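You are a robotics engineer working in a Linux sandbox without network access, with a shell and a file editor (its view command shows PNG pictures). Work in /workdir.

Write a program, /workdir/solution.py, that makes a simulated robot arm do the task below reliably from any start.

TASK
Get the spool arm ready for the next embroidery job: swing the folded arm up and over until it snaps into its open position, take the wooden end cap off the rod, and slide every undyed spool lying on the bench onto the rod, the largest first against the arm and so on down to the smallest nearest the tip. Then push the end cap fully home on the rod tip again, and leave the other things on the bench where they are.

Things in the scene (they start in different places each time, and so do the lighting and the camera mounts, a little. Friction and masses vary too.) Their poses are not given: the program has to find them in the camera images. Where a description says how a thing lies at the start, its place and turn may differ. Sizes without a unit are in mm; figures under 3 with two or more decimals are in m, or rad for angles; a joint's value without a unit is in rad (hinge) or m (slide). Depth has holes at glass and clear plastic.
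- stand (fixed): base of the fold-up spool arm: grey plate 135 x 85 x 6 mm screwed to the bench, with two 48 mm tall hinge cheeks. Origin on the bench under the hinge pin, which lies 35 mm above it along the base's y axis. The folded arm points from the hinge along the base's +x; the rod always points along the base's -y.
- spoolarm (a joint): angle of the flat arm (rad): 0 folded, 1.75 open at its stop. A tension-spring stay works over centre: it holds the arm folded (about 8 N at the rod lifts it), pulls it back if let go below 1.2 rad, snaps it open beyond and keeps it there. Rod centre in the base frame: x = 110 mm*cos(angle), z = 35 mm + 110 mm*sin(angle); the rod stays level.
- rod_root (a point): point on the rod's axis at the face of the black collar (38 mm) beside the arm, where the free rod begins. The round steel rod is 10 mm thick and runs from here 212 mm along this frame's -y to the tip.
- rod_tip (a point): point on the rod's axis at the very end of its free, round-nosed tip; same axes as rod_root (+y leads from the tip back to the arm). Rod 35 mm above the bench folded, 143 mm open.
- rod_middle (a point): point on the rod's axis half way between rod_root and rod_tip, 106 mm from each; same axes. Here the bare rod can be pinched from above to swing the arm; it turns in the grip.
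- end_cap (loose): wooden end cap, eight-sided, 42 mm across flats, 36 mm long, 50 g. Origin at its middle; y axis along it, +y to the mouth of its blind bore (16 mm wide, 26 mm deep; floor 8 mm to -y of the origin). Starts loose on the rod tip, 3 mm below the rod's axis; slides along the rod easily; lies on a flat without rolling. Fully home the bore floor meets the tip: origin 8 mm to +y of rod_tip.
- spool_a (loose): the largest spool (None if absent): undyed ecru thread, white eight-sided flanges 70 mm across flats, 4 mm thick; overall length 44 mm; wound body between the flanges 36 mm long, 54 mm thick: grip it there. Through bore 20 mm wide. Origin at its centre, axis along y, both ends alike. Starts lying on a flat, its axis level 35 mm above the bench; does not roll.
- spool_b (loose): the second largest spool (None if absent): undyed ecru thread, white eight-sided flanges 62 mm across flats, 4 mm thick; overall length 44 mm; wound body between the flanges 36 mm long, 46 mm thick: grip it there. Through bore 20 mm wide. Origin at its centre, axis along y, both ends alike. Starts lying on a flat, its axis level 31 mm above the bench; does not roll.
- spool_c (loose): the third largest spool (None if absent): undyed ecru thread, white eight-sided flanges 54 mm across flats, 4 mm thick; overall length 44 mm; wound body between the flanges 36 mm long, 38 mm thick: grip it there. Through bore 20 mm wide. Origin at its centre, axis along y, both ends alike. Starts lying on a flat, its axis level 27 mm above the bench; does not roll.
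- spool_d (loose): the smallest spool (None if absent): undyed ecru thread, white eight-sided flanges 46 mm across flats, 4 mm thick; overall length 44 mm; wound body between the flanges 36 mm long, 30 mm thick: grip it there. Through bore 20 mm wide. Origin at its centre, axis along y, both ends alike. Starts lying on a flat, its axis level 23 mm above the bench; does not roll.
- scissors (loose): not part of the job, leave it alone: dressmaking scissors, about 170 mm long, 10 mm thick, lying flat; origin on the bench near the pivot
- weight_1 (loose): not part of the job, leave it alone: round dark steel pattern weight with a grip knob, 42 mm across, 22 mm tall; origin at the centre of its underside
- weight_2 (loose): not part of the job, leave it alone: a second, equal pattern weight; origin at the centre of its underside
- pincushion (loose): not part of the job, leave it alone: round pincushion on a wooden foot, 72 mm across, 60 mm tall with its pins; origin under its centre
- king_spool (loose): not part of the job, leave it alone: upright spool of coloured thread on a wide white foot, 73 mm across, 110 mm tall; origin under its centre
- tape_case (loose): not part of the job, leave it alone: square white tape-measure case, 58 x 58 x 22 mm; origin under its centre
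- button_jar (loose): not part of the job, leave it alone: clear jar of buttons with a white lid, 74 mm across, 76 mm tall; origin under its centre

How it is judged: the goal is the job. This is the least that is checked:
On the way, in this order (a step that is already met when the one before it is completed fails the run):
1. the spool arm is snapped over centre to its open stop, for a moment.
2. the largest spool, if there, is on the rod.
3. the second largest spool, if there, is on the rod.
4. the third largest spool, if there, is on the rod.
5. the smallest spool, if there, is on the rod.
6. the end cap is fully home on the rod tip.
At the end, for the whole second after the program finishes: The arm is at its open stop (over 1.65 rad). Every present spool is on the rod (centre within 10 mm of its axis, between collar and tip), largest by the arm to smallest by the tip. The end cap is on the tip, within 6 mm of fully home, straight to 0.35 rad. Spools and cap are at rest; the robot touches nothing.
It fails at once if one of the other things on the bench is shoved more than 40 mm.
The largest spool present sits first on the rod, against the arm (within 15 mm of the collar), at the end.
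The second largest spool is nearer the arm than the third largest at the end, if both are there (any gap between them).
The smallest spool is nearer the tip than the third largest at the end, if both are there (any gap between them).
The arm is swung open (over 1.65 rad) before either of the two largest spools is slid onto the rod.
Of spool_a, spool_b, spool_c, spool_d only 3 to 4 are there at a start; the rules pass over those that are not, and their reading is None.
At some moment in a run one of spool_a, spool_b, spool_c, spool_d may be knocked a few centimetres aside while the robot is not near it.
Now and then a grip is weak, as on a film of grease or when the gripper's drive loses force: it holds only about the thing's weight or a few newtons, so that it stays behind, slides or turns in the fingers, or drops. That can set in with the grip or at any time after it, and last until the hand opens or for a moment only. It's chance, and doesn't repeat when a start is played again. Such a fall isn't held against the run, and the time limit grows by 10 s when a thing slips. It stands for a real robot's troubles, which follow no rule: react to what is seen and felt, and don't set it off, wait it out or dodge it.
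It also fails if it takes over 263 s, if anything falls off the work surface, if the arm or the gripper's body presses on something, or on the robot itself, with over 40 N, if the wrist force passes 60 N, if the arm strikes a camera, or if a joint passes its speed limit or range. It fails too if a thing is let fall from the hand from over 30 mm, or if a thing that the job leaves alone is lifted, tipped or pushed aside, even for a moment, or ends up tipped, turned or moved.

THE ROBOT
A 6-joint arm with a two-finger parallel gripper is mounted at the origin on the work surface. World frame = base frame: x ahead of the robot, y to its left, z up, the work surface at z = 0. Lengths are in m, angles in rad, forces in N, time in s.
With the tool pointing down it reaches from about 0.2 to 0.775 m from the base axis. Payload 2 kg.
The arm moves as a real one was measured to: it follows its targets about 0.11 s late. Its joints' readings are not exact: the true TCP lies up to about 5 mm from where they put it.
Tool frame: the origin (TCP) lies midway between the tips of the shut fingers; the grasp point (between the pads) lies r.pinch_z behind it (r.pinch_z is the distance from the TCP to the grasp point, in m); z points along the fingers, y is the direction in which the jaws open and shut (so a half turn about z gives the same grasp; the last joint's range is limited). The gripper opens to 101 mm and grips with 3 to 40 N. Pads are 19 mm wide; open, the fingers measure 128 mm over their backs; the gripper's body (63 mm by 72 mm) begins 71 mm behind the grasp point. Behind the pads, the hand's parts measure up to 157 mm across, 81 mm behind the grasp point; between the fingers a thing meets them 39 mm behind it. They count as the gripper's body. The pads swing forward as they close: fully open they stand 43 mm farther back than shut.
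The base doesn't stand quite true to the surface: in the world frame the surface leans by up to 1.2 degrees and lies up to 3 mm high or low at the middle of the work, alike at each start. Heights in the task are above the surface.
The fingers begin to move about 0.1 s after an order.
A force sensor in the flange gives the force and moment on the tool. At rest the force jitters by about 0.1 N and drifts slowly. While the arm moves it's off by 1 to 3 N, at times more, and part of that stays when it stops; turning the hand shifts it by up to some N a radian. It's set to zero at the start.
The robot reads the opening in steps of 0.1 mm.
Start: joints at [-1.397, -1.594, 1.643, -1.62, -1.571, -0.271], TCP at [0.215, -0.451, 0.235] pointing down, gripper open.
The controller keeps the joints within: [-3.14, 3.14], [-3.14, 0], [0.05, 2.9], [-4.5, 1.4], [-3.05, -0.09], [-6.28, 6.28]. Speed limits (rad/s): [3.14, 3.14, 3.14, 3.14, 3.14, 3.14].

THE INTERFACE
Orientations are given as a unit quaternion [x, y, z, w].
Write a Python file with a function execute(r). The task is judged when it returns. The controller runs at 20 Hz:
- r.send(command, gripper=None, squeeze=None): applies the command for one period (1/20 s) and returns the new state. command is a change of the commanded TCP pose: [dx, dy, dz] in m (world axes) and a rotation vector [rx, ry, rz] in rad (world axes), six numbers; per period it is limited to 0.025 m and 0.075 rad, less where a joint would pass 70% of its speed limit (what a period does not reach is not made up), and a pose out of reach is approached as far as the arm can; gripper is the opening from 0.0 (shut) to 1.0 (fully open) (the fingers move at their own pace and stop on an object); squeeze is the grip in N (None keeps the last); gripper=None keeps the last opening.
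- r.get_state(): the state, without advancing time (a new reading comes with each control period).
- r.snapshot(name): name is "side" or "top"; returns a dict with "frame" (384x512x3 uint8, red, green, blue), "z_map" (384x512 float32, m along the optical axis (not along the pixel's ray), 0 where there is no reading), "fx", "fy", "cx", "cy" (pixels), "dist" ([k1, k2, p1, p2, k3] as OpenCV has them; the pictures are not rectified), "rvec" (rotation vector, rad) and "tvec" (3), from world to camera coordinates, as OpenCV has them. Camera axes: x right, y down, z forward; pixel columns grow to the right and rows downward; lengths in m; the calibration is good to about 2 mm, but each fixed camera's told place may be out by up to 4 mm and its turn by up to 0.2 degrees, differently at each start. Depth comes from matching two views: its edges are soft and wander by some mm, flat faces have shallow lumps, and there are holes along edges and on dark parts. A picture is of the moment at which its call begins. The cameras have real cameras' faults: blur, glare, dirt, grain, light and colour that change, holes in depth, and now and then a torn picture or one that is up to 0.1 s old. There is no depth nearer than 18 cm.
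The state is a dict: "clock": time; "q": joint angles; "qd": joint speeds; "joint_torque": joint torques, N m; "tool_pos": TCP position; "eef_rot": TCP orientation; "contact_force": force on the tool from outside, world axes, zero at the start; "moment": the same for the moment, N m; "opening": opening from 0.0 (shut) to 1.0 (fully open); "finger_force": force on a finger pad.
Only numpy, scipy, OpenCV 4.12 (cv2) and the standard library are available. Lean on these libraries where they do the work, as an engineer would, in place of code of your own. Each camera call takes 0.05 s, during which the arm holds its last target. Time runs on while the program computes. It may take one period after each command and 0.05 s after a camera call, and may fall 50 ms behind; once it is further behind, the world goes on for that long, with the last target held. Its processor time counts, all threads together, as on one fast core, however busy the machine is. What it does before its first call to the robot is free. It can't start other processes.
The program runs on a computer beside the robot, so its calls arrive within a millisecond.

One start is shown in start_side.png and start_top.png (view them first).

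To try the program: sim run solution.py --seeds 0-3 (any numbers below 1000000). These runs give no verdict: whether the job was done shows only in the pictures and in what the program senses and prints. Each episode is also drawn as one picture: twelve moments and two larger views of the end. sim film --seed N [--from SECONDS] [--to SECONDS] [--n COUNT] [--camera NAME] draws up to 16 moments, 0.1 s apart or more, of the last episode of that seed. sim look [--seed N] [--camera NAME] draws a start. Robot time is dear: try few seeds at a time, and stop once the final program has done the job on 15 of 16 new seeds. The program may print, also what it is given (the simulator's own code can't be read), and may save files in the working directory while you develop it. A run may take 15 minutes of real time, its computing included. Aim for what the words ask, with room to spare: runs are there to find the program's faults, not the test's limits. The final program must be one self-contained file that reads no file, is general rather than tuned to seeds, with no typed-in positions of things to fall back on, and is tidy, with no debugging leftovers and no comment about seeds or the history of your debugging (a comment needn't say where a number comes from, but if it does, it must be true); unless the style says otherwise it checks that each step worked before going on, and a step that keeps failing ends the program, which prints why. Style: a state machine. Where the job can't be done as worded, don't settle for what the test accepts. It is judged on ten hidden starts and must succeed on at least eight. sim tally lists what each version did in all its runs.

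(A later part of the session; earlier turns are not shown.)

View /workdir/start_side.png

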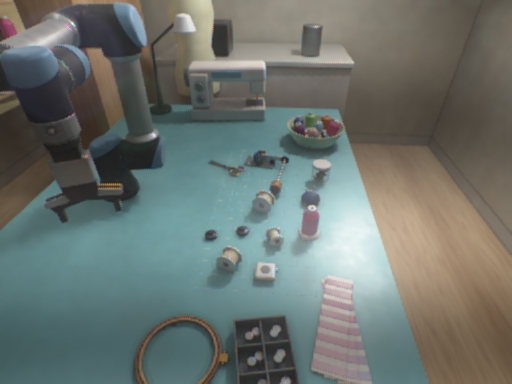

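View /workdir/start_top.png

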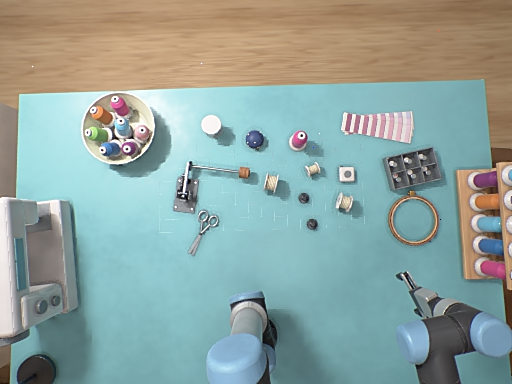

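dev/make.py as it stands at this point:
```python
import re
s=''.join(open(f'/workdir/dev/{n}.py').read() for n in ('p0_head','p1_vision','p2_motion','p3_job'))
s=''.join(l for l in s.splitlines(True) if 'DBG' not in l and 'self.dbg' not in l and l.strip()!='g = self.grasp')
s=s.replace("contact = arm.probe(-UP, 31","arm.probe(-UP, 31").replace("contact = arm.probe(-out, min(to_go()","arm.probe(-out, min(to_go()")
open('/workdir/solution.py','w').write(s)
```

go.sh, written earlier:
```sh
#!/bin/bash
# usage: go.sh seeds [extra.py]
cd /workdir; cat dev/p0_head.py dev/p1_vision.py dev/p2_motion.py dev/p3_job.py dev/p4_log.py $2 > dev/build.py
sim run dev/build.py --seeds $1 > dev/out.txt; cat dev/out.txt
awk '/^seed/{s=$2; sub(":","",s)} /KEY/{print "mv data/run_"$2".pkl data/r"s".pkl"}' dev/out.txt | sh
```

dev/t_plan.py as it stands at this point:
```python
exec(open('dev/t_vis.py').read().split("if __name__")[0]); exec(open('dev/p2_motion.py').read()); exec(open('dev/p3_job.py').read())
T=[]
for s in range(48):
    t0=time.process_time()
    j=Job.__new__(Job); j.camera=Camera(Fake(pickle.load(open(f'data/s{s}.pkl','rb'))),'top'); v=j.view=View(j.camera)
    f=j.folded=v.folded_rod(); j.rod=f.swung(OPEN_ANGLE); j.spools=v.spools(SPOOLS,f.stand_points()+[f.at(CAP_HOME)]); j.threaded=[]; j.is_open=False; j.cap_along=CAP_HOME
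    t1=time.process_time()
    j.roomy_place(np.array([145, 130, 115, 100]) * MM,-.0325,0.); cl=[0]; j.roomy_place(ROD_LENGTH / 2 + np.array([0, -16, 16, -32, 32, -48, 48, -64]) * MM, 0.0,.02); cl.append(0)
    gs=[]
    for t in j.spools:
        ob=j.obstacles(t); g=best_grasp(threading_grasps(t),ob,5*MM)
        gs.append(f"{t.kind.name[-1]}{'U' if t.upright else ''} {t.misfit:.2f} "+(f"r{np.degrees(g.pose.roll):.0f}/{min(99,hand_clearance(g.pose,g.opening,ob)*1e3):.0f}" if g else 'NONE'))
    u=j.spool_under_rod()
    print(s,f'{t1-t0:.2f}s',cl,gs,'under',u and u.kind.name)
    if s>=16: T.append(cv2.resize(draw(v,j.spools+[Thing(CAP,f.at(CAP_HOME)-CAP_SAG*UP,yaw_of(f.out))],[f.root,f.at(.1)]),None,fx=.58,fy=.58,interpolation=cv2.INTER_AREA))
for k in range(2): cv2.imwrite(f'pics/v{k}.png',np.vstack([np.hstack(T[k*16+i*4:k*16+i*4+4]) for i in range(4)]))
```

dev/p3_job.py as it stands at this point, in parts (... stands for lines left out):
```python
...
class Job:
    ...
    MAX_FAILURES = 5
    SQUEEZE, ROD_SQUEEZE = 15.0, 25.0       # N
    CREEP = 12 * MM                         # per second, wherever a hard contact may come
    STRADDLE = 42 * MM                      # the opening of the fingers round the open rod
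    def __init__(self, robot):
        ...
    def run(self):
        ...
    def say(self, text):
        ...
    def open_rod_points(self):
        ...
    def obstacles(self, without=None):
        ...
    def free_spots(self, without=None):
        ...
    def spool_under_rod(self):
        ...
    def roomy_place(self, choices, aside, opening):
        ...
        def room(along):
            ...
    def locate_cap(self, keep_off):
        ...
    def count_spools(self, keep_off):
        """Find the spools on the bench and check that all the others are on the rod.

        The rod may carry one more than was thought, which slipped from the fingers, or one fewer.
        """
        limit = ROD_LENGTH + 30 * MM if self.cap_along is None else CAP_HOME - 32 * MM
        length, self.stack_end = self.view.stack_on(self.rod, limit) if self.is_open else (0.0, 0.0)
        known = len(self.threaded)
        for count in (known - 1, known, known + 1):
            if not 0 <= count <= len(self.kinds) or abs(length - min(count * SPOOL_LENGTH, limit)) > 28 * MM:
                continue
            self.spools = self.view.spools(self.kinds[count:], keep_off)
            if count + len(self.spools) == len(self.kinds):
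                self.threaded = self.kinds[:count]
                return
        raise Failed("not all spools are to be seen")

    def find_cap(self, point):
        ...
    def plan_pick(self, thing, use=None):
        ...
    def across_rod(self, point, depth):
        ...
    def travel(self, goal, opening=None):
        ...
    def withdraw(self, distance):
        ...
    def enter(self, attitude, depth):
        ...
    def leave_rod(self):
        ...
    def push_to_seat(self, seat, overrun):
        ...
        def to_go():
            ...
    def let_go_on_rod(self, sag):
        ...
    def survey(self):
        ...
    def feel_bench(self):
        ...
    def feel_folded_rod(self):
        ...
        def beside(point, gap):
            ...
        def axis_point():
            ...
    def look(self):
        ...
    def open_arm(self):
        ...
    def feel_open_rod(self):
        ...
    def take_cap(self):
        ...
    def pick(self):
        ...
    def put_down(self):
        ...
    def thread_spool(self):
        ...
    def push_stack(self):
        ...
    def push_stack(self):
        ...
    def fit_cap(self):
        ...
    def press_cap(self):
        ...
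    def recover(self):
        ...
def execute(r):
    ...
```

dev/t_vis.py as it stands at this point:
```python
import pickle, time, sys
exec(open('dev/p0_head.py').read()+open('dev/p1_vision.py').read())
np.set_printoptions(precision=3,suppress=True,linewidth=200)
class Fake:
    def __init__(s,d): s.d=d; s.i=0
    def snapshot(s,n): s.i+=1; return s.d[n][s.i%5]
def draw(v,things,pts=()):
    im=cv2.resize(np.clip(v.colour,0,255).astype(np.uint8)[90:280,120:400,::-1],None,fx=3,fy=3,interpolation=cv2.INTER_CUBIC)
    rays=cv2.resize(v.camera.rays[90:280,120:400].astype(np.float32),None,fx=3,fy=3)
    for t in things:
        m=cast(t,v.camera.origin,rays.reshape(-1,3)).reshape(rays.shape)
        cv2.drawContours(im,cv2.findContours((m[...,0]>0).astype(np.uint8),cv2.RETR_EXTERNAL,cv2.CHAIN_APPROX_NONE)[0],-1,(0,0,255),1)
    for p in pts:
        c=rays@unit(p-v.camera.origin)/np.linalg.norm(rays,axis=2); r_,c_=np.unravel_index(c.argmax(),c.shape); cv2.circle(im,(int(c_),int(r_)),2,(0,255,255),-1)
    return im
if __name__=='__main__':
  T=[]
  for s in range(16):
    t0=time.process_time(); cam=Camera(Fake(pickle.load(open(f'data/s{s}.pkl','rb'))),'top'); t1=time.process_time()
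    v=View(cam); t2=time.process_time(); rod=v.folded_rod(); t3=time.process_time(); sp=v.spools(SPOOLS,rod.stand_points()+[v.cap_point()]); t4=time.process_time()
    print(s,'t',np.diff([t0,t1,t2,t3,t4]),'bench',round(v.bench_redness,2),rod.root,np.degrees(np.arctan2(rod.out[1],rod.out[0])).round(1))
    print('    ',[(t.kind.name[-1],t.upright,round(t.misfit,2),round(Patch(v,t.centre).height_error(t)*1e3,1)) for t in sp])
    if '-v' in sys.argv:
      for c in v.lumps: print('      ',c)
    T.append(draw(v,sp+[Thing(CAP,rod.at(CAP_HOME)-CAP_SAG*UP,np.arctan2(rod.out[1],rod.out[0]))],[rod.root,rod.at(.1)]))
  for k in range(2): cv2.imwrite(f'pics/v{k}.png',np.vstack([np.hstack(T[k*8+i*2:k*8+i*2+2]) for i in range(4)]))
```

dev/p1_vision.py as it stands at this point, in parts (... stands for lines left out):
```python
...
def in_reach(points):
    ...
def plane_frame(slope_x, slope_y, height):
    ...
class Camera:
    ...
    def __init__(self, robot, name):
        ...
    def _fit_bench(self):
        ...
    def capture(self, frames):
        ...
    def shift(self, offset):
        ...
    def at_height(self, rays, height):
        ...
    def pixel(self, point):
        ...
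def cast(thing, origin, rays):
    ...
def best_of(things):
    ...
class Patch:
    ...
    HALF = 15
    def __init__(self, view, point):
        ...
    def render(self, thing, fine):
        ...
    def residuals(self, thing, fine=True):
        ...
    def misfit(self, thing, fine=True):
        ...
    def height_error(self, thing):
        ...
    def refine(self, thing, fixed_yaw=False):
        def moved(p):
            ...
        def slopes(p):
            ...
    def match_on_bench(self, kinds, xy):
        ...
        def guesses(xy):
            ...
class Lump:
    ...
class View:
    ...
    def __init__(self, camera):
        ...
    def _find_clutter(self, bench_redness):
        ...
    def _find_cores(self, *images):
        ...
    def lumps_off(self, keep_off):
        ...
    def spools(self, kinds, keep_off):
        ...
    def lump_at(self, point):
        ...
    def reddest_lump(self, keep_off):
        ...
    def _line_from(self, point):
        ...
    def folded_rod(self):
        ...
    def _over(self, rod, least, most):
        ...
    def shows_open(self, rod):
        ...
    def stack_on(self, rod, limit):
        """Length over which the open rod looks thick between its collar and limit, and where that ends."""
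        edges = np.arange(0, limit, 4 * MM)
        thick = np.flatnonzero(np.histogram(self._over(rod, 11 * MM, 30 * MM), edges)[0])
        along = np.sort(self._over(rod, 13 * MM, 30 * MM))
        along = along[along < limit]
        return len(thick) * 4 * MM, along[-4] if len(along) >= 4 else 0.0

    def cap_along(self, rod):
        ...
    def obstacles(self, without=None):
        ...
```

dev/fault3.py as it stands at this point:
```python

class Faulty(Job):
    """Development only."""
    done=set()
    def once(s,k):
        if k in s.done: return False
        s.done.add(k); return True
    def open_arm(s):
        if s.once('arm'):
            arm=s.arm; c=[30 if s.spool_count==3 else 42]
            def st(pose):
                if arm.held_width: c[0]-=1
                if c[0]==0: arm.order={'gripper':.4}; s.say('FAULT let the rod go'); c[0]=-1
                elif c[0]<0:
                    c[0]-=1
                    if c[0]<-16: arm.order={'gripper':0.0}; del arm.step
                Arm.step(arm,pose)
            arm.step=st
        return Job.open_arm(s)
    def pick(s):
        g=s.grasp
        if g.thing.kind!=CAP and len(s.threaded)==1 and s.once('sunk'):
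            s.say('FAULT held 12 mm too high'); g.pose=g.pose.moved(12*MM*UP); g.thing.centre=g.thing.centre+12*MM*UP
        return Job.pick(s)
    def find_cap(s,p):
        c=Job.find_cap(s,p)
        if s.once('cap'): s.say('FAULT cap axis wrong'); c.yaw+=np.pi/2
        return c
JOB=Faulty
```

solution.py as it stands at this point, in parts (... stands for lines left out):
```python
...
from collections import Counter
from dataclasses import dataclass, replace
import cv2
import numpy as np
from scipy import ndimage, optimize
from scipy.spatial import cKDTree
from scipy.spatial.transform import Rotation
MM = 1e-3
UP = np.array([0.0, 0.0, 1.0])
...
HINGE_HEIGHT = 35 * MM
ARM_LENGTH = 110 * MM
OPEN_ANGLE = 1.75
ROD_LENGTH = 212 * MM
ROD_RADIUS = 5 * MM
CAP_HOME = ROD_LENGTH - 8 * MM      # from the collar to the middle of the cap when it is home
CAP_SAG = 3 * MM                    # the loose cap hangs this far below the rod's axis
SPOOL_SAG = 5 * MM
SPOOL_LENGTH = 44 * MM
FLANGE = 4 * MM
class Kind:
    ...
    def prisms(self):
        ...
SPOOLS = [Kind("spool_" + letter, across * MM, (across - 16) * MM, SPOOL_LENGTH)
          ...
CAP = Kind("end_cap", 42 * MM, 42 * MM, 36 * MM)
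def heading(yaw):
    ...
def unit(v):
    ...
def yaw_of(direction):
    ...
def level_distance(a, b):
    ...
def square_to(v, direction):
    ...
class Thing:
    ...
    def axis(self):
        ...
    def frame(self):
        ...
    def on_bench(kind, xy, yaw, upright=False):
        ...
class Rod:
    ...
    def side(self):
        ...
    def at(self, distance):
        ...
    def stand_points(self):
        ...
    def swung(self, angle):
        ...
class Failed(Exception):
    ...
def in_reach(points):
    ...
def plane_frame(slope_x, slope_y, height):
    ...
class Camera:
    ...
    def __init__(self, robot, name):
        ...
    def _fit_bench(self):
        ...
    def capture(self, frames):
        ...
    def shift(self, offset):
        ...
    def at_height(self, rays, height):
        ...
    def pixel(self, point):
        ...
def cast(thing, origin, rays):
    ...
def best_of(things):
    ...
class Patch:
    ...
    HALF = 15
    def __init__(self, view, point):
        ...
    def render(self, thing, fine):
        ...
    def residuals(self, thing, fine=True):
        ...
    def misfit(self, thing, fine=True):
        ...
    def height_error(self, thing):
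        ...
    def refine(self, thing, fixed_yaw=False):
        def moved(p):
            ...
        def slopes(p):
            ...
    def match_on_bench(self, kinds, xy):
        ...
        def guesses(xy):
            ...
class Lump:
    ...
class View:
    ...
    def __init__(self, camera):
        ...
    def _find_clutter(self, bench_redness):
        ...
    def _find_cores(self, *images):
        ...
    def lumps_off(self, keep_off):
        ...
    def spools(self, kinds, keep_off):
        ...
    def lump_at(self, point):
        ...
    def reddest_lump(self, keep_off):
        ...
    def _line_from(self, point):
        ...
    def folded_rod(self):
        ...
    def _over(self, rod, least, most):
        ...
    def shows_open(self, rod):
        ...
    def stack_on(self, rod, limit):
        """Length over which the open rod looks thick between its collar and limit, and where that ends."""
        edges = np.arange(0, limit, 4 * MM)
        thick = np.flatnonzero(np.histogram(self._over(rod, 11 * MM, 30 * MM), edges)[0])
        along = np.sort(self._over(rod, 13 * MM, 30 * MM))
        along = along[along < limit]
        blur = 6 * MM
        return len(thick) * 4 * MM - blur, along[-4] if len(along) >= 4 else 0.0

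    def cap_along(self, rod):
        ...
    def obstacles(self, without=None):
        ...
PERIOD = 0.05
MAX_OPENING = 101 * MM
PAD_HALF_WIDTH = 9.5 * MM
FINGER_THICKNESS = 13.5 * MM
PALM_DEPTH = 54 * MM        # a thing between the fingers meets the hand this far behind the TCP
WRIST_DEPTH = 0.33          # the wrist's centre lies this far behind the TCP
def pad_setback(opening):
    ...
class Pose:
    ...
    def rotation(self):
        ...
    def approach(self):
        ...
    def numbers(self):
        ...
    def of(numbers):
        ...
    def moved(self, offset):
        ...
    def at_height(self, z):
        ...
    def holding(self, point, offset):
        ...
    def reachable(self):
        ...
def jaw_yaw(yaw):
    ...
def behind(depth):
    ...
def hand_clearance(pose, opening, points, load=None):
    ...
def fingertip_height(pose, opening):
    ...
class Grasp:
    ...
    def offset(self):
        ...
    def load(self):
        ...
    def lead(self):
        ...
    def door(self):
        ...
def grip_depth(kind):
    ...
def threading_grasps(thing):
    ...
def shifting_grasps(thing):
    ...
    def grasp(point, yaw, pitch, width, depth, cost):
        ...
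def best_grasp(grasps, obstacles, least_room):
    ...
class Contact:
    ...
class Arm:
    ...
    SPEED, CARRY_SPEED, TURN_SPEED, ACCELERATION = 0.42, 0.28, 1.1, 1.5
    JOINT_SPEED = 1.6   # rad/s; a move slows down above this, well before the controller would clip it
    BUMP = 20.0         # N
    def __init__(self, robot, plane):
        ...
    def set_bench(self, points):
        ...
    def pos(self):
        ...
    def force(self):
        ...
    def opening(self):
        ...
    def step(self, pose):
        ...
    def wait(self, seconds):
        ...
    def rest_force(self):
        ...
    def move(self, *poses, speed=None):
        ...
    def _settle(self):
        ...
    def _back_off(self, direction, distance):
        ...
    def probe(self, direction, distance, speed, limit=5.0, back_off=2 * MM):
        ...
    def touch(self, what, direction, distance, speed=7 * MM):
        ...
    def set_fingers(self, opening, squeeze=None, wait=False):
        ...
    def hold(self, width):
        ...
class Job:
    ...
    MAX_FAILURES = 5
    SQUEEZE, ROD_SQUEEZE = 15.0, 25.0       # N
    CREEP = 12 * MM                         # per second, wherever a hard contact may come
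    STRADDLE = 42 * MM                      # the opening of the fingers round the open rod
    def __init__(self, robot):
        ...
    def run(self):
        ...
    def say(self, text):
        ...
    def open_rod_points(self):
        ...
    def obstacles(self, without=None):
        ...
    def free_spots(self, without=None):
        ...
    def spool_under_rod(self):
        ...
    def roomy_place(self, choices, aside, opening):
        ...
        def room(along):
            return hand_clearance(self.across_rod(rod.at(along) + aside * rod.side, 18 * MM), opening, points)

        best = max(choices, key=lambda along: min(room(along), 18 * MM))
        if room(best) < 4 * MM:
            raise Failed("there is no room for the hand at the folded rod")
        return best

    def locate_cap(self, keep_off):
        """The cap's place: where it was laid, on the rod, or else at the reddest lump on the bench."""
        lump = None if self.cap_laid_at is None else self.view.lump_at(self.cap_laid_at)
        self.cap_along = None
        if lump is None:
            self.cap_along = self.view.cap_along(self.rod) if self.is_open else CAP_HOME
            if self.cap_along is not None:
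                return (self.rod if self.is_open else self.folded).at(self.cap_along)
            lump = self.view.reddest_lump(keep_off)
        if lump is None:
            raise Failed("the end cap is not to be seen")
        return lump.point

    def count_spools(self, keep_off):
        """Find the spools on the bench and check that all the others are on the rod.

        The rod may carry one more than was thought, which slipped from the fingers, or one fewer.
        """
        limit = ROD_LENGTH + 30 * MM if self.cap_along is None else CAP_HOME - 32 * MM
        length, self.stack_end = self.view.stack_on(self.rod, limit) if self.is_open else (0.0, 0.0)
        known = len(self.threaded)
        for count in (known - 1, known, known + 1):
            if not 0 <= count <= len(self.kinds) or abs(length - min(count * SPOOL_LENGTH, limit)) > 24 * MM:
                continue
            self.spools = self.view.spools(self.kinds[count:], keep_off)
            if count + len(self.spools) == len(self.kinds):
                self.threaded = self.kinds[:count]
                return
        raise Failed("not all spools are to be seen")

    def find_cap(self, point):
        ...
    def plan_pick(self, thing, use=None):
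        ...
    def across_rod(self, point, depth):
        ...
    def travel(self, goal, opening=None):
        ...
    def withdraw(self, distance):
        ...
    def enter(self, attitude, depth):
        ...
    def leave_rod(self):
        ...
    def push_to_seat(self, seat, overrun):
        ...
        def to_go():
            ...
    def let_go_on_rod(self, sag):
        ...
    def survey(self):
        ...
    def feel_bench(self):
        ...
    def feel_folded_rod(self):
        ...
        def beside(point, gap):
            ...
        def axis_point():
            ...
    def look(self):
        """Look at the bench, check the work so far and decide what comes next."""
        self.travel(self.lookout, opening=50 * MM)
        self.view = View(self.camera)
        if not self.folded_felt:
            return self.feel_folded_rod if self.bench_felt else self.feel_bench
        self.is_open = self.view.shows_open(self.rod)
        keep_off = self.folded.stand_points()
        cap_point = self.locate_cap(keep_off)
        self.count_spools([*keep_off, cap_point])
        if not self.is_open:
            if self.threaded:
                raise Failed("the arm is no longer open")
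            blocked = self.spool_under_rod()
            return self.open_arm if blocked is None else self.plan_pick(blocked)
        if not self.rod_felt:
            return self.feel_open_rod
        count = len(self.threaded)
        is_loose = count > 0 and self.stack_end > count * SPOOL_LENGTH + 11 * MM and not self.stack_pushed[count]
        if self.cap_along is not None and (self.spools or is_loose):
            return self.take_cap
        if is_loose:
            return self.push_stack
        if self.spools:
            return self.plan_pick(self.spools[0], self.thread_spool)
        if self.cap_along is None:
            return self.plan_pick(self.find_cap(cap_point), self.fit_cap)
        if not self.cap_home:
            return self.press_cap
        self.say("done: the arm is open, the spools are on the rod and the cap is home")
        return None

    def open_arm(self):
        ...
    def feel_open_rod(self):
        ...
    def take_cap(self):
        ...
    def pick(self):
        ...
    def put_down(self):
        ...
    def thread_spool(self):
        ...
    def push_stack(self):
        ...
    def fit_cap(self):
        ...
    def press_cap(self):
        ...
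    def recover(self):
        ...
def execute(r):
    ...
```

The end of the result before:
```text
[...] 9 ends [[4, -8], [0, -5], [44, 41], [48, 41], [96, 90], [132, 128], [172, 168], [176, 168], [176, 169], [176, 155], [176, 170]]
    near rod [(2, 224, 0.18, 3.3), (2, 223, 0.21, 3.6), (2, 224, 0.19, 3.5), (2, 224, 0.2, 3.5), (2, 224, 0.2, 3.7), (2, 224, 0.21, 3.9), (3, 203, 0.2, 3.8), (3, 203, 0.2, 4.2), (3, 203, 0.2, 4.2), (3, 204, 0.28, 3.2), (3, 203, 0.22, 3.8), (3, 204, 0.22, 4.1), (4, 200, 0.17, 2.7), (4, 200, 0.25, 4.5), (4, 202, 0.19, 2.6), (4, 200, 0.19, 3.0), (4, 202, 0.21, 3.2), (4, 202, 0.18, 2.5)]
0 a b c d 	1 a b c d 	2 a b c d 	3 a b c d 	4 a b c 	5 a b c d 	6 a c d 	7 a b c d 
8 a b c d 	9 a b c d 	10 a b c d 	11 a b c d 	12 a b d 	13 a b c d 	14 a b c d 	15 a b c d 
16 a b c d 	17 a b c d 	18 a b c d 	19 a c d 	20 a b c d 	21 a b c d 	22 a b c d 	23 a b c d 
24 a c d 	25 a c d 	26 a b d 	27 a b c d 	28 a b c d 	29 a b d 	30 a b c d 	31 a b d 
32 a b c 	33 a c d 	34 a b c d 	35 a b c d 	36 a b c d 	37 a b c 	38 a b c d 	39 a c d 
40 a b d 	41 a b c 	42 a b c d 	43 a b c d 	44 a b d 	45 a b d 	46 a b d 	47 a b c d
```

```bash
cd /workdir; python3 - <<'E'
exec(open('dev/ed.py').read())
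s=open('dev/p3_job.py').read()
s=sub(s,"abs(length - min(count * SPOOL_LENGTH, limit)) > 28 * MM","abs(length - min(count * SPOOL_LENGTH, limit)) > 24 * MM")
open('dev/p3_job.py','w').write(s)
s=open('dev/p1_vision.py').read()
s=sub(s,"        return len(thick) * 4 * MM, along","        blur = 6 * MM\n        return len(thick) * 4 * MM - blur, along")
open('dev/p1_vision.py','w').write(s)
E
cat > dev/fault4.py <<'E'

class Faulty(Job):
    """Development only."""
    def let_go_on_rod(s,sag):
        if s.folded.root[1]<.25 and len(s.threaded)==2 and s.grasp.thing.kind!=CAP:
            s.say('FAULT last spool left 35 mm short'); s.arm.move(s.arm.target.moved(35*MM*s.rod.out),speed=.04); s.stack_pushed[3]=1; s.armed=True
        Job.let_go_on_rod(s,sag)
    def press_cap(s):
        if getattr(s,'armed',False): s.armed=False; s.stack_pushed[3]=0
        return Job.press_cap(s)
JOB=Faulty
E
dev/go.sh 112-113 dev/fault4.py | grep -v "DBG grasp\|DBG grip"
```

```text
seed 112: ran (150.02 s, 1.62 s of it while the program computed)
  peaks (forces smoothed over 0.04 s; joint_speed as a share of its limit): {'wrist_N': 15.11, 'joint_speed': 0.51}
  printed:
       0.2 s  found spool_a, spool_c, spool_d
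      12.0 s  DBG bench [[490.1, -170.0, -3.6], [630.1, -100.0, -4.4], [560.0, 140.0, -4.3]]
      21.4 s  DBG far (145, 99) shift [-1.2 -4.2  0. ] yaw 1.1
      21.8 s  DBG pinch at (106, 57)
      29.8 s  DBG give 3.4
      34.7 s  DBG open rod aside -0.3 above -0.4
      35.2 s  the arm is open
      37.8 s  DBG cap width 44.0
      40.5 s  the cap is off
      44.2 s  DBG put down [0.37  0.06  0.002] 1.473641231210402
      45.3 s  end_cap is laid on the bench
      48.0 s  DBG look open True cap None [0.377 0.055 0.037] end -7 [('a', [654.0, -208.0], 132, False, 0.18), ('c', [507.0, -18.0], 119, False, 0.12), ('d', [704.0, -32.0], 126, False, 0.12)]
      55.0 s  pick failed: the fingers closed to -0.0 mm instead of 54 mm
      58.9 s  DBG look open True cap None [0.376 0.055 0.037] end -8 [('a', [653.0, -264.0], 134, False, 0.2), ('c', [507.0, -18.0], 119, False, 0.13), ('d', [704.0, -32.0], 127, False, 0.11)]
      78.4 s  DBG seat 1.2 [-3.  -7.8  1.6]
      80.0 s  spool_a is on the rod
      83.5 s  DBG look open True cap None [0.376 0.055 0.037] end 47 [('c', [507.0, -18.0], 119, False, 0.13), ('d', [704.0, -32.0], 125, False, 0.13)]
     100.3 s  DBG seat 2.2 [-2.7 -7.6  0.9]
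     101.9 s  spool_c is on the rod
     105.4 s  DBG look open True cap None [0.376 0.054 0.037] end 87 [('d', [704.0, -32.0], 126, False, 0.14)]
     121.7 s  DBG seat 1.8 [-2.8 -8.2  2. ]
     123.3 s  spool_d is on the rod
     126.5 s  DBG look open True cap None [0.375 0.054 0.037] end 128 []
     126.5 s  DBG cap as laid 0.14 79 free 0.14 79 False
     138.7 s  DBG seat 1.3 [-2.  -7.9  0.3]
     145.4 s  the cap is home (felt -0.9 mm from where it should be)
     148.4 s  DBG look open True cap 0.204 [0.48  0.079 0.143] end 128 []
     148.4 s  done: the arm is open, the spools are on the rod and the cap is home
    KEY 2.17734
seed 113: ran (181.31 s, 1.41 s of it while the program computed)
  peaks (forces smoothed over 0.04 s; joint_speed as a share of its limit): {'wrist_N': 15.95, 'joint_speed': 0.5}
  printed:
       0.2 s  found spool_a, spool_c, spool_d
      11.9 s  DBG bench [[380.0, -320.0, -3.3], [580.0, -350.0, -3.9], [490.2, -0.0, -3.6]]
      20.7 s  DBG far (145, 99) shift [-3.8 -1.5  0. ] yaw 2.2
      21.1 s  DBG pinch at (106, 99)
      29.1 s  DBG give 3.3
      34.0 s  DBG open rod aside -0.7 above -0.4
      34.5 s  the arm is open
      37.2 s  DBG cap width 44.0
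      39.9 s  the cap is off
      43.6 s  DBG put down [ 0.52  -0.11   0.002] 1.443088637858636
      44.8 s  end_cap is laid on the bench
      47.2 s  DBG look open True cap None [ 0.521 -0.111  0.037] end -3 [('a', [498.0, -264.0], 81, False, 0.32), ('c', [400.0, -193.0], 120, False, 0.14), ('d', [628.0, -211.0], 125, False, 0.12)]
      65.4 s  DBG seat 1.4 [-0.8 -8.6  1.3]
      66.8 s  spool_a is on the rod
      70.0 s  DBG look open True cap None [ 0.521 -0.111  0.037] end 46 [('c', [400.0, -193.0], 120, False, 0.16), ('d', [628.0, -211.0], 125, False, 0.11)]
      86.0 s  DBG seat 1.3 [-1.  -9.1  1. ]
      87.5 s  spool_c is on the rod
      90.5 s  DBG look open True cap None [ 0.521 -0.111  0.037] end 87 [('d', [628.0, -212.0], 126, False, 0.12)]
     106.2 s  DBG seat 1.9 [-0.1 -9.5  0.5]
     106.2 s  FAULT last spool left 35 mm short
     109.2 s  spool_d is on the rod
     112.1 s  DBG look open True cap None [ 0.52  -0.111  0.036] end 164 []
     112.1 s  DBG cap as laid 0.13 93 free 0.13 92 False
     123.8 s  DBG seat 1.8 [ 0.8 -8.6 -2.7]
     130.5 s  the cap is home (felt -1.3 mm from where it should be)
     133.0 s  DBG look open True cap 0.204 [ 0.429 -0.014  0.143] end 161 []
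     137.3 s  DBG cap width 41.6
     140.0 s  the cap is off
     143.9 s  DBG put down [ 0.48  -0.13   0.002] -0.24390033230527056
     145.1 s  end_cap is laid on the bench
     147.8 s  DBG look open True cap None [ 0.48  -0.13   0.037] end 164 []
     155.8 s  DBG push -0.34732513285623545
     155.8 s  the spools on the rod are back against the collar
     158.7 s  DBG look open True cap None [ 0.481 -0.131  0.037] end 119 []
     158.7 s  DBG cap as laid 0.12 93 free 0.12 90 False
     170.3 s  DBG seat 1.8 [ 0.7 -8.5 -2.2]
     176.9 s  the cap is home (felt -1.1 mm from where it should be)
     179.6 s  DBG look open True cap 0.2052625437376605 [ 0.429 -0.015  0.143] end 122 []
     179.6 s  done: the arm is open, the spools are on the rod and the cap is home
    KEY 2.15059
seed 112 drawn, picture: /workdir/pics/film_83_112.png
seed 113 drawn, picture: /workdir/pics/film_83_113.png
2 run
```

```bash
cd /workdir; python3 dev/make.py; awk 'length>120{print FILENAME": "FNR}' solution.py; grep -n -i "dbg\|seed\|open(" solution.py; python3 - <<'E'
import ast,re,collections
s=open('/workdir/solution.py').read(); t=ast.parse(s)
names={n.name for n in ast.walk(t) if isinstance(n,(ast.FunctionDef,ast.ClassDef))}|{n.id for n in ast.walk(t) if isinstance(n,ast.Name) and isinstance(n.ctx,ast.Store)}|{n.attr for n in ast.walk(t) if isinstance(n,ast.Attribute) and isinstance(n.ctx,ast.Store)}
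print('used once:',[n for n in names if len(re.findall(r'\b%s\b'%n,s))==1])
E
sed -n '1,/the job$/p' solution.py | sed -n '115,420p'
```

```text
408:    def shows_open(self, rod):
1085:        self.is_open = self.view.shows_open(self.rod)
used once: ['execute']
        """Points along the folded arm and the hinge behind it, if this rod is folded."""
        return [self.at(-15 * MM) - back * self.side for back in np.linspace(0, ARM_LENGTH + 20 * MM, 8)]

    def swung(self, angle):
        """Where this rod, if folded, is at the given angle of the arm."""
        return Rod(self.root + ARM_LENGTH * ((np.cos(angle) - 1) * self.side + np.sin(angle) * UP), self.out)


class Failed(Exception):
    """A step did not work."""


# ---------------------------------------------------------------------------------- vision

def in_reach(points):
    """Mask of the points on the part of the bench ahead of the robot where the job is done."""
    x, y = points[..., 0], points[..., 1]
    return (np.hypot(x, y) < 0.82) & (x > 0.22) & (y > -0.52) & (y < 0.33)


def plane_frame(slope_x, slope_y, height):
    """Rotation and origin of the frame that lies in the plane z = slope_x x + slope_y y + height."""
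    normal = unit(np.array([-slope_x, -slope_y, 1.0]))
    return Rotation.from_rotvec(np.cross(UP, normal)), np.array([0.0, 0.0, height])


class Camera:
    """A fixed camera whose pixel rays are expressed in the bench frame."""

    def __init__(self, robot, name):
        self.robot, self.name = robot, name
        shot = robot.snapshot(name)
        rows, cols = shot["z_map"].shape
        matrix = np.array([[shot["fx"], 0, shot["cx"]], [0, shot["fy"], shot["cy"]], [0, 0, 1]])
        pixels = np.stack(np.meshgrid(np.arange(cols), np.arange(rows)), -1).astype(np.float32)
        plane = cv2.undistortPoints(pixels.reshape(-1, 1, 2), matrix, np.asarray(shot["dist"]))
        to_camera = Rotation.from_rotvec(np.ravel(shot["rvec"])).as_matrix()
        self.rays = np.dstack([plane.reshape(rows, cols, 2), np.ones((rows, cols))]) @ to_camera
        self.origin = -to_camera.T @ np.ravel(shot["tvec"])
        self.plane = self._fit_bench()
        lean, offset = plane_frame(*self.plane)
        self.rays = self.rays @ lean.as_matrix()
        self.origin = lean.inv().apply(self.origin - offset)

    def _fit_bench(self):
        points = self.capture(3)[1]
        points = points[in_reach(points) & (np.abs(points[..., 2]) < 0.025)][::3]
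        design = np.column_stack([points[:, :2], np.ones(len(points))])
        keep = np.ones(len(points), bool)
        for _ in range(5):
            plane = np.linalg.lstsq(design[keep], points[keep, 2], rcond=None)[0]
            error = points[:, 2] - design @ plane
            keep = np.abs(error) < 2.5 * error[keep].std()
        return plane

    def capture(self, frames):
        """Mean colour and mean 3-D point (NaN without depth) of each pixel."""
        shots = [self.robot.snapshot(self.name) for _ in range(frames)]
        colour = sum(shot["frame"].astype(np.float32) for shot in shots) / frames
        count = sum((shot["z_map"] > 0).astype(np.float32) for shot in shots)
        depth = sum(shot["z_map"] for shot in shots) / np.where(count > 0, count, np.nan)
        return colour, self.origin + self.rays * depth[..., None]

    def shift(self, offset):
        """Correct the camera's place by what was found by touch."""
        self.origin = self.origin + offset

    def at_height(self, rays, height):
        """Where the rays are at the given heights."""
        return self.origin + rays * ((height - self.origin[2]) / rays[..., 2])[..., None]

    def pixel(self, point):
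        """Row and column at which a point is seen."""
        coarse = self.rays[::4, ::4]
        cosine = coarse @ unit(point - self.origin) / np.linalg.norm(coarse, axis=2)
        return 4 * np.array(np.unravel_index(np.argmax(cosine), cosine.shape))


def cast(thing, origin, rays):
    """Height at which each ray meets the thing (0 if it misses), and masks of body and flanges."""
    frame = thing.frame
    start, rays = (origin - thing.centre) @ frame, rays @ frame.astype(np.float32)
    hits = []
    for sides, half, low, high in thing.kind.prisms():
        turn = np.arange(sides // 2) * 2 * np.pi / sides
        normals = np.vstack([np.column_stack([np.cos(turn), 0 * turn, np.sin(turn)]), [0, 1, 0]])
        middle = np.append(0 * turn, (low + high) / 2) - normals @ start
        halves = np.append(0 * turn + half, (high - low) / 2)
        pace = 1 / (normals.astype(np.float32) @ rays.T + np.float32(1e-9))
        to_middle = middle.astype(np.float32)[:, None] * pace
        to_face = halves.astype(np.float32)[:, None] * np.abs(pace)
        enter, leave = (to_middle - to_face).max(0), (to_middle + to_face).min(0)
        hits.append(np.where(enter < leave, enter, np.inf))
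    first = np.min(hits, 0)
    hit = np.isfinite(first)
    height = np.where(hit, origin[2] + np.where(hit, first, 0) * (rays @ frame[2]), 0)
    body = hit & (hits[0] == first)
    return np.stack([height, body, hit & ~body], -1).astype(np.float32)


def best_of(things):
    return min(things, key=lambda thing: thing.misfit)


class Patch:
    """The pixels of a view round one point, against which rendered things are matched.

    Pixels that show a neighbouring lump, or something far higher, are left out.
    """
    HALF = 15

    def __init__(self, view, point):
        row, col = np.clip(view.camera.pixel(point), self.HALF, np.array(view.height.shape) - self.HALF)
        window = np.s_[row - self.HALF:row + self.HALF, col - self.HALF:col + self.HALF]
        self.origin = view.camera.origin
        self.rays = view.camera.rays[window].astype(np.float32)
        self.fine_rays = cv2.resize(self.rays, None, fx=2, fy=2, interpolation=cv2.INTER_LINEAR)
        self.height = view.height[window].ravel()
        self.redness = view.redness[window].ravel()
        xy = view.points[window][..., :2].reshape(-1, 2)
        distance = np.linalg.norm(xy - point[:2], axis=1)
        highest = cv2.dilate(view.height[window], np.ones((3, 3))).ravel()
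        self.near = (distance < 50 * MM) & (highest < 85 * MM)
        for core in view.cores:
            if level_distance(core, point) > 25 * MM:
                self.near &= (highest < 15 * MM) | (np.linalg.norm(xy - core[:2], axis=1) > distance + 6 * MM)

    def render(self, thing, fine):
        rays = self.fine_rays if fine else self.rays
        image = cast(thing, self.origin, rays.reshape(-1, 3)).reshape(rays.shape)
        image = cv2.GaussianBlur(image, (0, 0), 1.4 if fine else 0.7)
        return cv2.resize(image, self.rays.shape[:2], interpolation=cv2.INTER_AREA).reshape(-1, 3)[self.near]

    def residuals(self, thing, fine=True):
        """Differences in height and in hue, each in units of its usual scatter."""
        image = self.render(thing, fine)
        redness = self.redness[self.near]
        design = np.column_stack([image[:, 1:], np.ones(len(image))])
        hue_error = redness - design @ np.linalg.lstsq(design, redness, rcond=None)[0]
        return np.concatenate([(self.height[self.near] - image[:, 0]) / (8 * MM),
                               hue_error / (0.35 * redness.std() + 0.01)])

    def misfit(self, thing, fine=True):
        return float(np.mean(np.log1p(self.residuals(thing, fine) ** 2)))

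    def height_error(self, thing):
        """Typical height difference within the thing's outline, whatever lies beside it."""
        image = self.render(thing, True)
        return float(np.median(np.abs(self.height[self.near] - image[:, 0])[image[:, 1:].sum(1) > 0.2]))

    def refine(self, thing, fixed_yaw=False):
        def moved(p):
            yaw = thing.yaw if fixed_yaw else thing.yaw + 0.04 * p[2]
            return replace(thing, centre=thing.centre + np.array([p[0], p[1], 0]) * MM, yaw=yaw)

        def slopes(p):
            return np.column_stack([self.residuals(moved(p + d)) - self.residuals(moved(p - d))
                                    for d in np.eye(len(p))]) / 2

        fit = optimize.least_squares(lambda p: self.residuals(moved(p)), np.zeros(2 if fixed_yaw else 3),
                                     slopes, loss="cauchy", x_scale=3.0, max_nfev=5, ftol=3e-3)
        best = moved(fit.x)
        return replace(best, misfit=self.misfit(best))

    def match_on_bench(self, kinds, xy):
        """For each kind its best match, lying or standing near xy. Only the likeliest are refined."""
        def guesses(xy):
            found = []
            for kind in kinds:
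                for upright, steps in ((False, range(6)), (False, range(6, 12)), (True, range(3))):
                    options = [Thing.on_bench(kind, xy, step * np.pi / 12, upright) for step in steps]
                    found.append(best_of(replace(t, misfit=self.misfit(t, False)) for t in options))
            return sorted(found, key=lambda t: t.misfit)

        things = guesses(self.refine(guesses(xy)[0]).centre)
        things[:4] = [self.refine(t) for t in things[:4]]
        return [best_of(t for t in things if t.kind == kind) for kind in kinds]


@dataclass
class Lump:
    """Something compact that stands on the bench and is no bluer or much darker than the bench round it."""
    point: np.ndarray
    top: float
    redness: float      # red / green


class View:
    """One look at the bench from above. Depth finds things; colour, which dirt and glare wash out, assists."""

    def __init__(self, camera):
        self.camera = camera
        self.colour, points = camera.capture(5)
        holes = np.isnan(points[..., 2])
        self.height = np.nan_to_num(points[..., 2]).astype(np.float32)
        self.height[holes] = cv2.dilate(self.height, np.ones((3, 3)))[holes]
        self.points = camera.at_height(camera.rays, self.height)
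        red, green, blue = np.moveaxis(self.colour + 5, 2, 0)
        bench_red, bench_green, bench_blue = np.moveaxis(cv2.medianBlur(self.colour.astype(np.uint8), 51) + 5.0, 2, 0)
        self.redness = red / green
        self.clutter = self._find_clutter(bench_red / bench_green)
        self.cores, self.lumps = [], []
        for point, top, redness, warmth, brightness in self._find_cores(
                self.redness, green / blue * bench_blue / bench_green, red / bench_red):
            self.cores.append(point)
            if 29 * MM < top < 70 * MM and warmth > 0.95 and brightness > 0.7:
                self.lumps.append(Lump(point, top, redness))

    def _find_clutter(self, bench_redness):
        """Mask of what stands on the bench, or is too flat for depth but not of the bench's hue."""
        off_hue = cv2.blur(self.redness, (3, 3)) > bench_redness + np.maximum((1 - bench_redness) / 2, 0.07)
        nearby = (self.points[..., 0] > 0.15) & (np.abs(self.points[..., 1]) < 0.6) & (self.height < 0.22)
        return nearby & (self.height > -0.02) & (off_hue | (cv2.blur(self.height, (3, 3)) > 7 * MM))

    def _find_cores(self, *images):
        """For each compact raised patch, even under the open rod: its middle, height and value in the images."""
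        without_rod = cv2.morphologyEx(self.height, cv2.MORPH_OPEN, np.ones((7, 7)))
        height = np.where(cv2.dilate(self.height, np.ones((3, 3))) > 0.11, without_rod, self.height)
        mask = (height > 24 * MM) & (height < 85 * MM)
        in_sight = cv2.dilate(self.height, np.ones((5, 5))) < 0.11
        solid = ndimage.binary_fill_holes(mask & in_reach(self.points))     # a standing spool shows its bore
        radius = cv2.GaussianBlur(cv2.distanceTransform(solid.astype(np.uint8), cv2.DIST_L2, 5), (0, 0), 1.0)
        from_middle = np.hypot(*np.ogrid[-9:10, -9:10])
        while radius.max() > 1.9:
            row, col = np.unravel_index(np.argmax(radius), radius.shape)
            size = radius[row, col]
            cv2.circle(radius, (int(col), int(row)), int(size) + 6, 0.0, -1)
            window = np.s_[row - 9:row + 10, col - 9:col + 10]
            core, whole = (mask[window] & (from_middle <= reach) for reach in (size, size + 2.5))
            if core.any() and np.count_nonzero(whole & in_sight[window]) >= 12:
                point = self.camera.at_height(self.camera.rays[window][whole], height[window][whole]).mean(0)
                yield point, *(np.median(image[window][core]) for image in (height, *images))

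    def lumps_off(self, keep_off):
        return [lump for lump in self.lumps if all(level_distance(lump.point, p) > 32 * MM for p in keep_off)]

    def spools(self, kinds, keep_off):
        """Those of the given spools that are on the bench, largest first, none near keep_off points."""
        rows, taken = [], []
        for lump in self.lumps_off(keep_off) if kinds else []:
            patch = Patch(self, lump.point)
            matches = patch.match_on_bench(kinds, lump.point)
            best = best_of(matches)
            is_new = all(level_distance(best.centre, centre) > 30 * MM for centre in taken)
            if is_new and lump.redness < 1.22 and best.misfit < 0.7 and patch.height_error(best) < 11 * MM:
                rows.append(matches)
                taken.append(best.centre)
        if not rows:
            return []
        pairs = zip(*optimize.linear_sum_assignment([[t.misfit for t in row] for row in rows]))
        return sorted((rows[i][j] for i, j in pairs), key=lambda spool: -spool.kind.across)

    def lump_at(self, point):
        return next((lump for lump in self.lumps if level_distance(lump.point, point) < 22 * MM), None)

    def reddest_lump(self, keep_off):
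        return max(self.lumps_off(keep_off), key=lambda lump: lump.redness, default=None)

    def _line_from(self, point):
        """Level vector from the point to the middle of a rod that ends there at its folded height, or None."""
        offsets = self.points[np.abs(self.height - HINGE_HEIGHT) < 12 * MM][:, :2] - point[:2]
        distance = np.linalg.norm(offsets, axis=1)
        offsets = offsets[(distance > 35 * MM) & (distance < CAP_HOME - 15 * MM)]
        best, middle = 16, None
        for yaw in np.radians(np.arange(360)):
            along, aside = offsets @ heading(yaw)[:2], offsets @ heading(yaw + np.pi / 2)[:2]
            on_line = (along > 0) & (np.abs(aside) < 7 * MM)
            covered = len(np.unique(along[on_line] // (8 * MM))) + 0.005 * on_line.sum()
            if covered > best:
                best, middle = covered, np.append(offsets[on_line].mean(0), 0)
        return middle

    def folded_rod(self):
        """The folded rod, placed by the cap on its tip: the reddest lump that has a rod leading to it."""
        for lump in sorted(self.lumps, key=lambda lump: -lump.redness):
            line = self._line_from(lump.point) if 44 * MM < lump.top < 60 * MM else None
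            if line is None:
                continue
            cap = Thing(CAP, np.append(lump.point[:2], HINGE_HEIGHT - CAP_SAG), yaw_of(line))
            centre = Patch(self, lump.point).refine(cap, fixed_yaw=True).centre
            out = unit((centre - lump.point - line) * [1, 1, 0])
            rod = Rod(centre + CAP_SAG * UP - CAP_HOME * out, out)
            arm = self.points[self.height > 25 * MM]
            if all(np.linalg.norm((arm - point)[:, :2], axis=1).min() < 15 * MM for point in rod.stand_points()[:6]):
                return rod
        raise Failed("the folded spool arm is not to be seen")

    def _over(self, rod, least, most):
        """How far along the open rod the points lie that are seen up there, from least to most beside it."""
        offset = self.points[self.height > 0.115] - rod.root
        beside, along = np.abs(offset @ rod.side), offset @ rod.out
        return along[(beside >= least) & (beside < most) & (along > -30 * MM) & (along < ROD_LENGTH + 35 * MM)]

    def shows_open(self, rod):
        return len(self._over(rod, 0.0, 25 * MM)) > 25

    def stack_on(self, rod, limit):
        """Length over which the open rod looks thick between its collar and limit, and where that ends."""
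        edges = np.arange(0, limit, 4 * MM)
        thick = np.flatnonzero(np.histogram(self._over(rod, 11 * MM, 30 * MM), edges)[0])
        along = np.sort(self._over(rod, 13 * MM, 30 * MM))
        along = along[along < limit]
        blur = 6 * MM
        return len(thick) * 4 * MM - blur, along[-4] if len(along) >= 4 else 0.0

    def cap_along(self, rod):
```

```bash
cd /workdir; python3 - <<'E'
exec(open('dev/ed.py').read())
s=open('dev/p3_job.py').read()
s=sub(s,"        self.count_spools([*keep_off, cap_point])\n",'''        if self.is_open and self.cap_along is not None and not self.threaded:
            return self.take_cap if self.rod_felt else self.feel_open_rod
        self.count_spools([*keep_off, cap_point])
''')
s=between(s,"    def locate_cap","    def count_spools",'''    def locate_cap(self, keep_off):
        """The cap's place: where it was laid, on the rod, or else at the reddest lump on the bench."""
        laid = None if self.cap_laid_at is None else self.view.lump_at(self.cap_laid_at)
        self.cap_along = None
        if laid is None:
            self.cap_along = self.view.cap_along(self.rod) if self.is_open else CAP_HOME
            if self.cap_along is not None:
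                return (self.rod if self.is_open else self.folded).at(self.cap_along)
        reddest = self.view.reddest_lump(keep_off)
        if reddest is None:
            raise Failed("the end cap is not to be seen")
        return (reddest if laid is None or reddest.redness > WOOD_REDNESS else laid).point

''')
open('dev/p3_job.py','w').write(s)
s=open('dev/p1_vision.py').read()
s=sub(s,"lump.redness < 1.22","lump.redness < WOOD_REDNESS")
s=sub(s,"def in_reach(points)","WOOD_REDNESS = 1.22     # red / green: what is redder than this is the cap, not a spool\n\n\ndef in_reach(points)")
open('dev/p1_vision.py','w').write(s)
E
python3 dev/make.py; awk 'length>120{print FILENAME": "FNR}' solution.py; wc -l solution.py
for r in 200-203 204-207; do sim run solution.py --seeds $r | grep -v "is on the rod\|arm is open$\|cap is off\|cap is laid\|printed"; sim tally | grep "as it stands"; done
```

```text
1295 solution.py
seed 200: ran (160.29 s, 1.34 s of it while the program computed)
  peaks (forces smoothed over 0.04 s; joint_speed as a share of its limit): {'wrist_N': 15.46, 'joint_speed': 0.56}
       0.2 s  found spool_a, spool_b, spool_c, spool_d
     155.9 s  the cap is home (felt -0.9 mm from where it should be)
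     158.7 s  done: the arm is open, the spools are on the rod and the cap is home
seed 201: ran (140.12 s, 0.92 s of it while the program computed)
  peaks (forces smoothed over 0.04 s; joint_speed as a share of its limit): {'wrist_N': 19.56, 'joint_speed': 0.55}
       0.2 s  found spool_a, spool_b, spool_c
     135.4 s  the cap is home (felt -1.0 mm from where it should be)
     138.6 s  done: the arm is open, the spools are on the rod and the cap is home
seed 202: ran (138.28 s, 0.78 s of it while the program computed)
  peaks (forces smoothed over 0.04 s; joint_speed as a share of its limit): {'wrist_N': 14.02, 'joint_speed': 0.45}
       0.2 s  found spool_a, spool_b, spool_c
     133.8 s  the cap is home (felt -1.1 mm from where it should be)
     136.7 s  done: the arm is open, the spools are on the rod and the cap is home
seed 203: ran (162.36 s, 1.41 s of it while the program computed)
  peaks (forces smoothed over 0.04 s; joint_speed as a share of its limit): {'wrist_N': 17.96, 'joint_speed': 0.56}
       0.2 s  found spool_a, spool_b, spool_c, spool_d
     158.0 s  the cap is home (felt -1.2 mm from where it should be)
     160.8 s  done: the arm is open, the spools are on the rod and the cap is home
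seed 200 drawn, picture: /workdir/pics/film_87_200.png
seed 201 drawn, picture: /workdir/pics/film_87_201.png
seed 202 drawn, picture: /workdir/pics/film_87_202.png
seed 203 drawn, picture: /workdir/pics/film_87_203.png
4 run
version 11, solution.py as it stands: 4 runs, on seeds 200-203; peak wrist force 20 N, highest fall 0 mm, largest shift of a thing to be left alone 0 mm
seed 204: ran (170.34 s, 1.54 s of it while the program computed)
  peaks (forces smoothed over 0.04 s; joint_speed as a share of its limit): {'wrist_N': 16.91, 'joint_speed': 0.55}
       0.2 s  found spool_a, spool_b, spool_c, spool_d
     123.3 s  pick failed: it slipped out of the fingers
     166.0 s  the cap is home (felt -1.1 mm from where it should be)
     168.8 s  done: the arm is open, the spools are on the rod and the cap is home
seed 205: ran (157.51 s, 1.46 s of it while the program computed)
  peaks (forces smoothed over 0.04 s; joint_speed as a share of its limit): {'wrist_N': 17.63, 'joint_speed': 0.49}
       0.2 s  found spool_a, spool_b, spool_c, spool_d
     153.3 s  the cap is home (felt -1.1 mm from where it should be)
     156.0 s  done: the arm is open, the spools are on the rod and the cap is home
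seed 206: ran (156.72 s, 1.48 s of it while the program computed)
  peaks (forces smoothed over 0.04 s; joint_speed as a share of its limit): {'wrist_N': 15.57, 'joint_speed': 0.53}
       0.2 s  found spool_a, spool_b, spool_c, spool_d
     152.2 s  the cap is home (felt -1.2 mm from where it should be)
     155.2 s  done: the arm is open, the spools are on the rod and the cap is home
seed 207: ran (141.12 s, 0.92 s of it while the program computed)
  peaks (forces smoothed over 0.04 s; joint_speed as a share of its limit): {'wrist_N': 13.19, 'joint_speed': 0.44}
       0.2 s  found spool_a, spool_c, spool_d
     136.6 s  the cap is home (felt -1.1 mm from where it should be)
     139.6 s  done: the arm is open, the spools are on the rod and the cap is home
seed 204 drawn, picture: /workdir/pics/film_91_204.png
seed 205 drawn, picture: /workdir/pics/film_91_205.png
seed 206 drawn, picture: /workdir/pics/film_91_206.png
seed 207 drawn, picture: /workdir/pics/film_91_207.png
4 run
version 11, solution.py as it stands: 8 runs, on seeds 200-207; peak wrist force 20 N, highest fall 4 mm, largest shift of a thing to be left alone 0 mm
```

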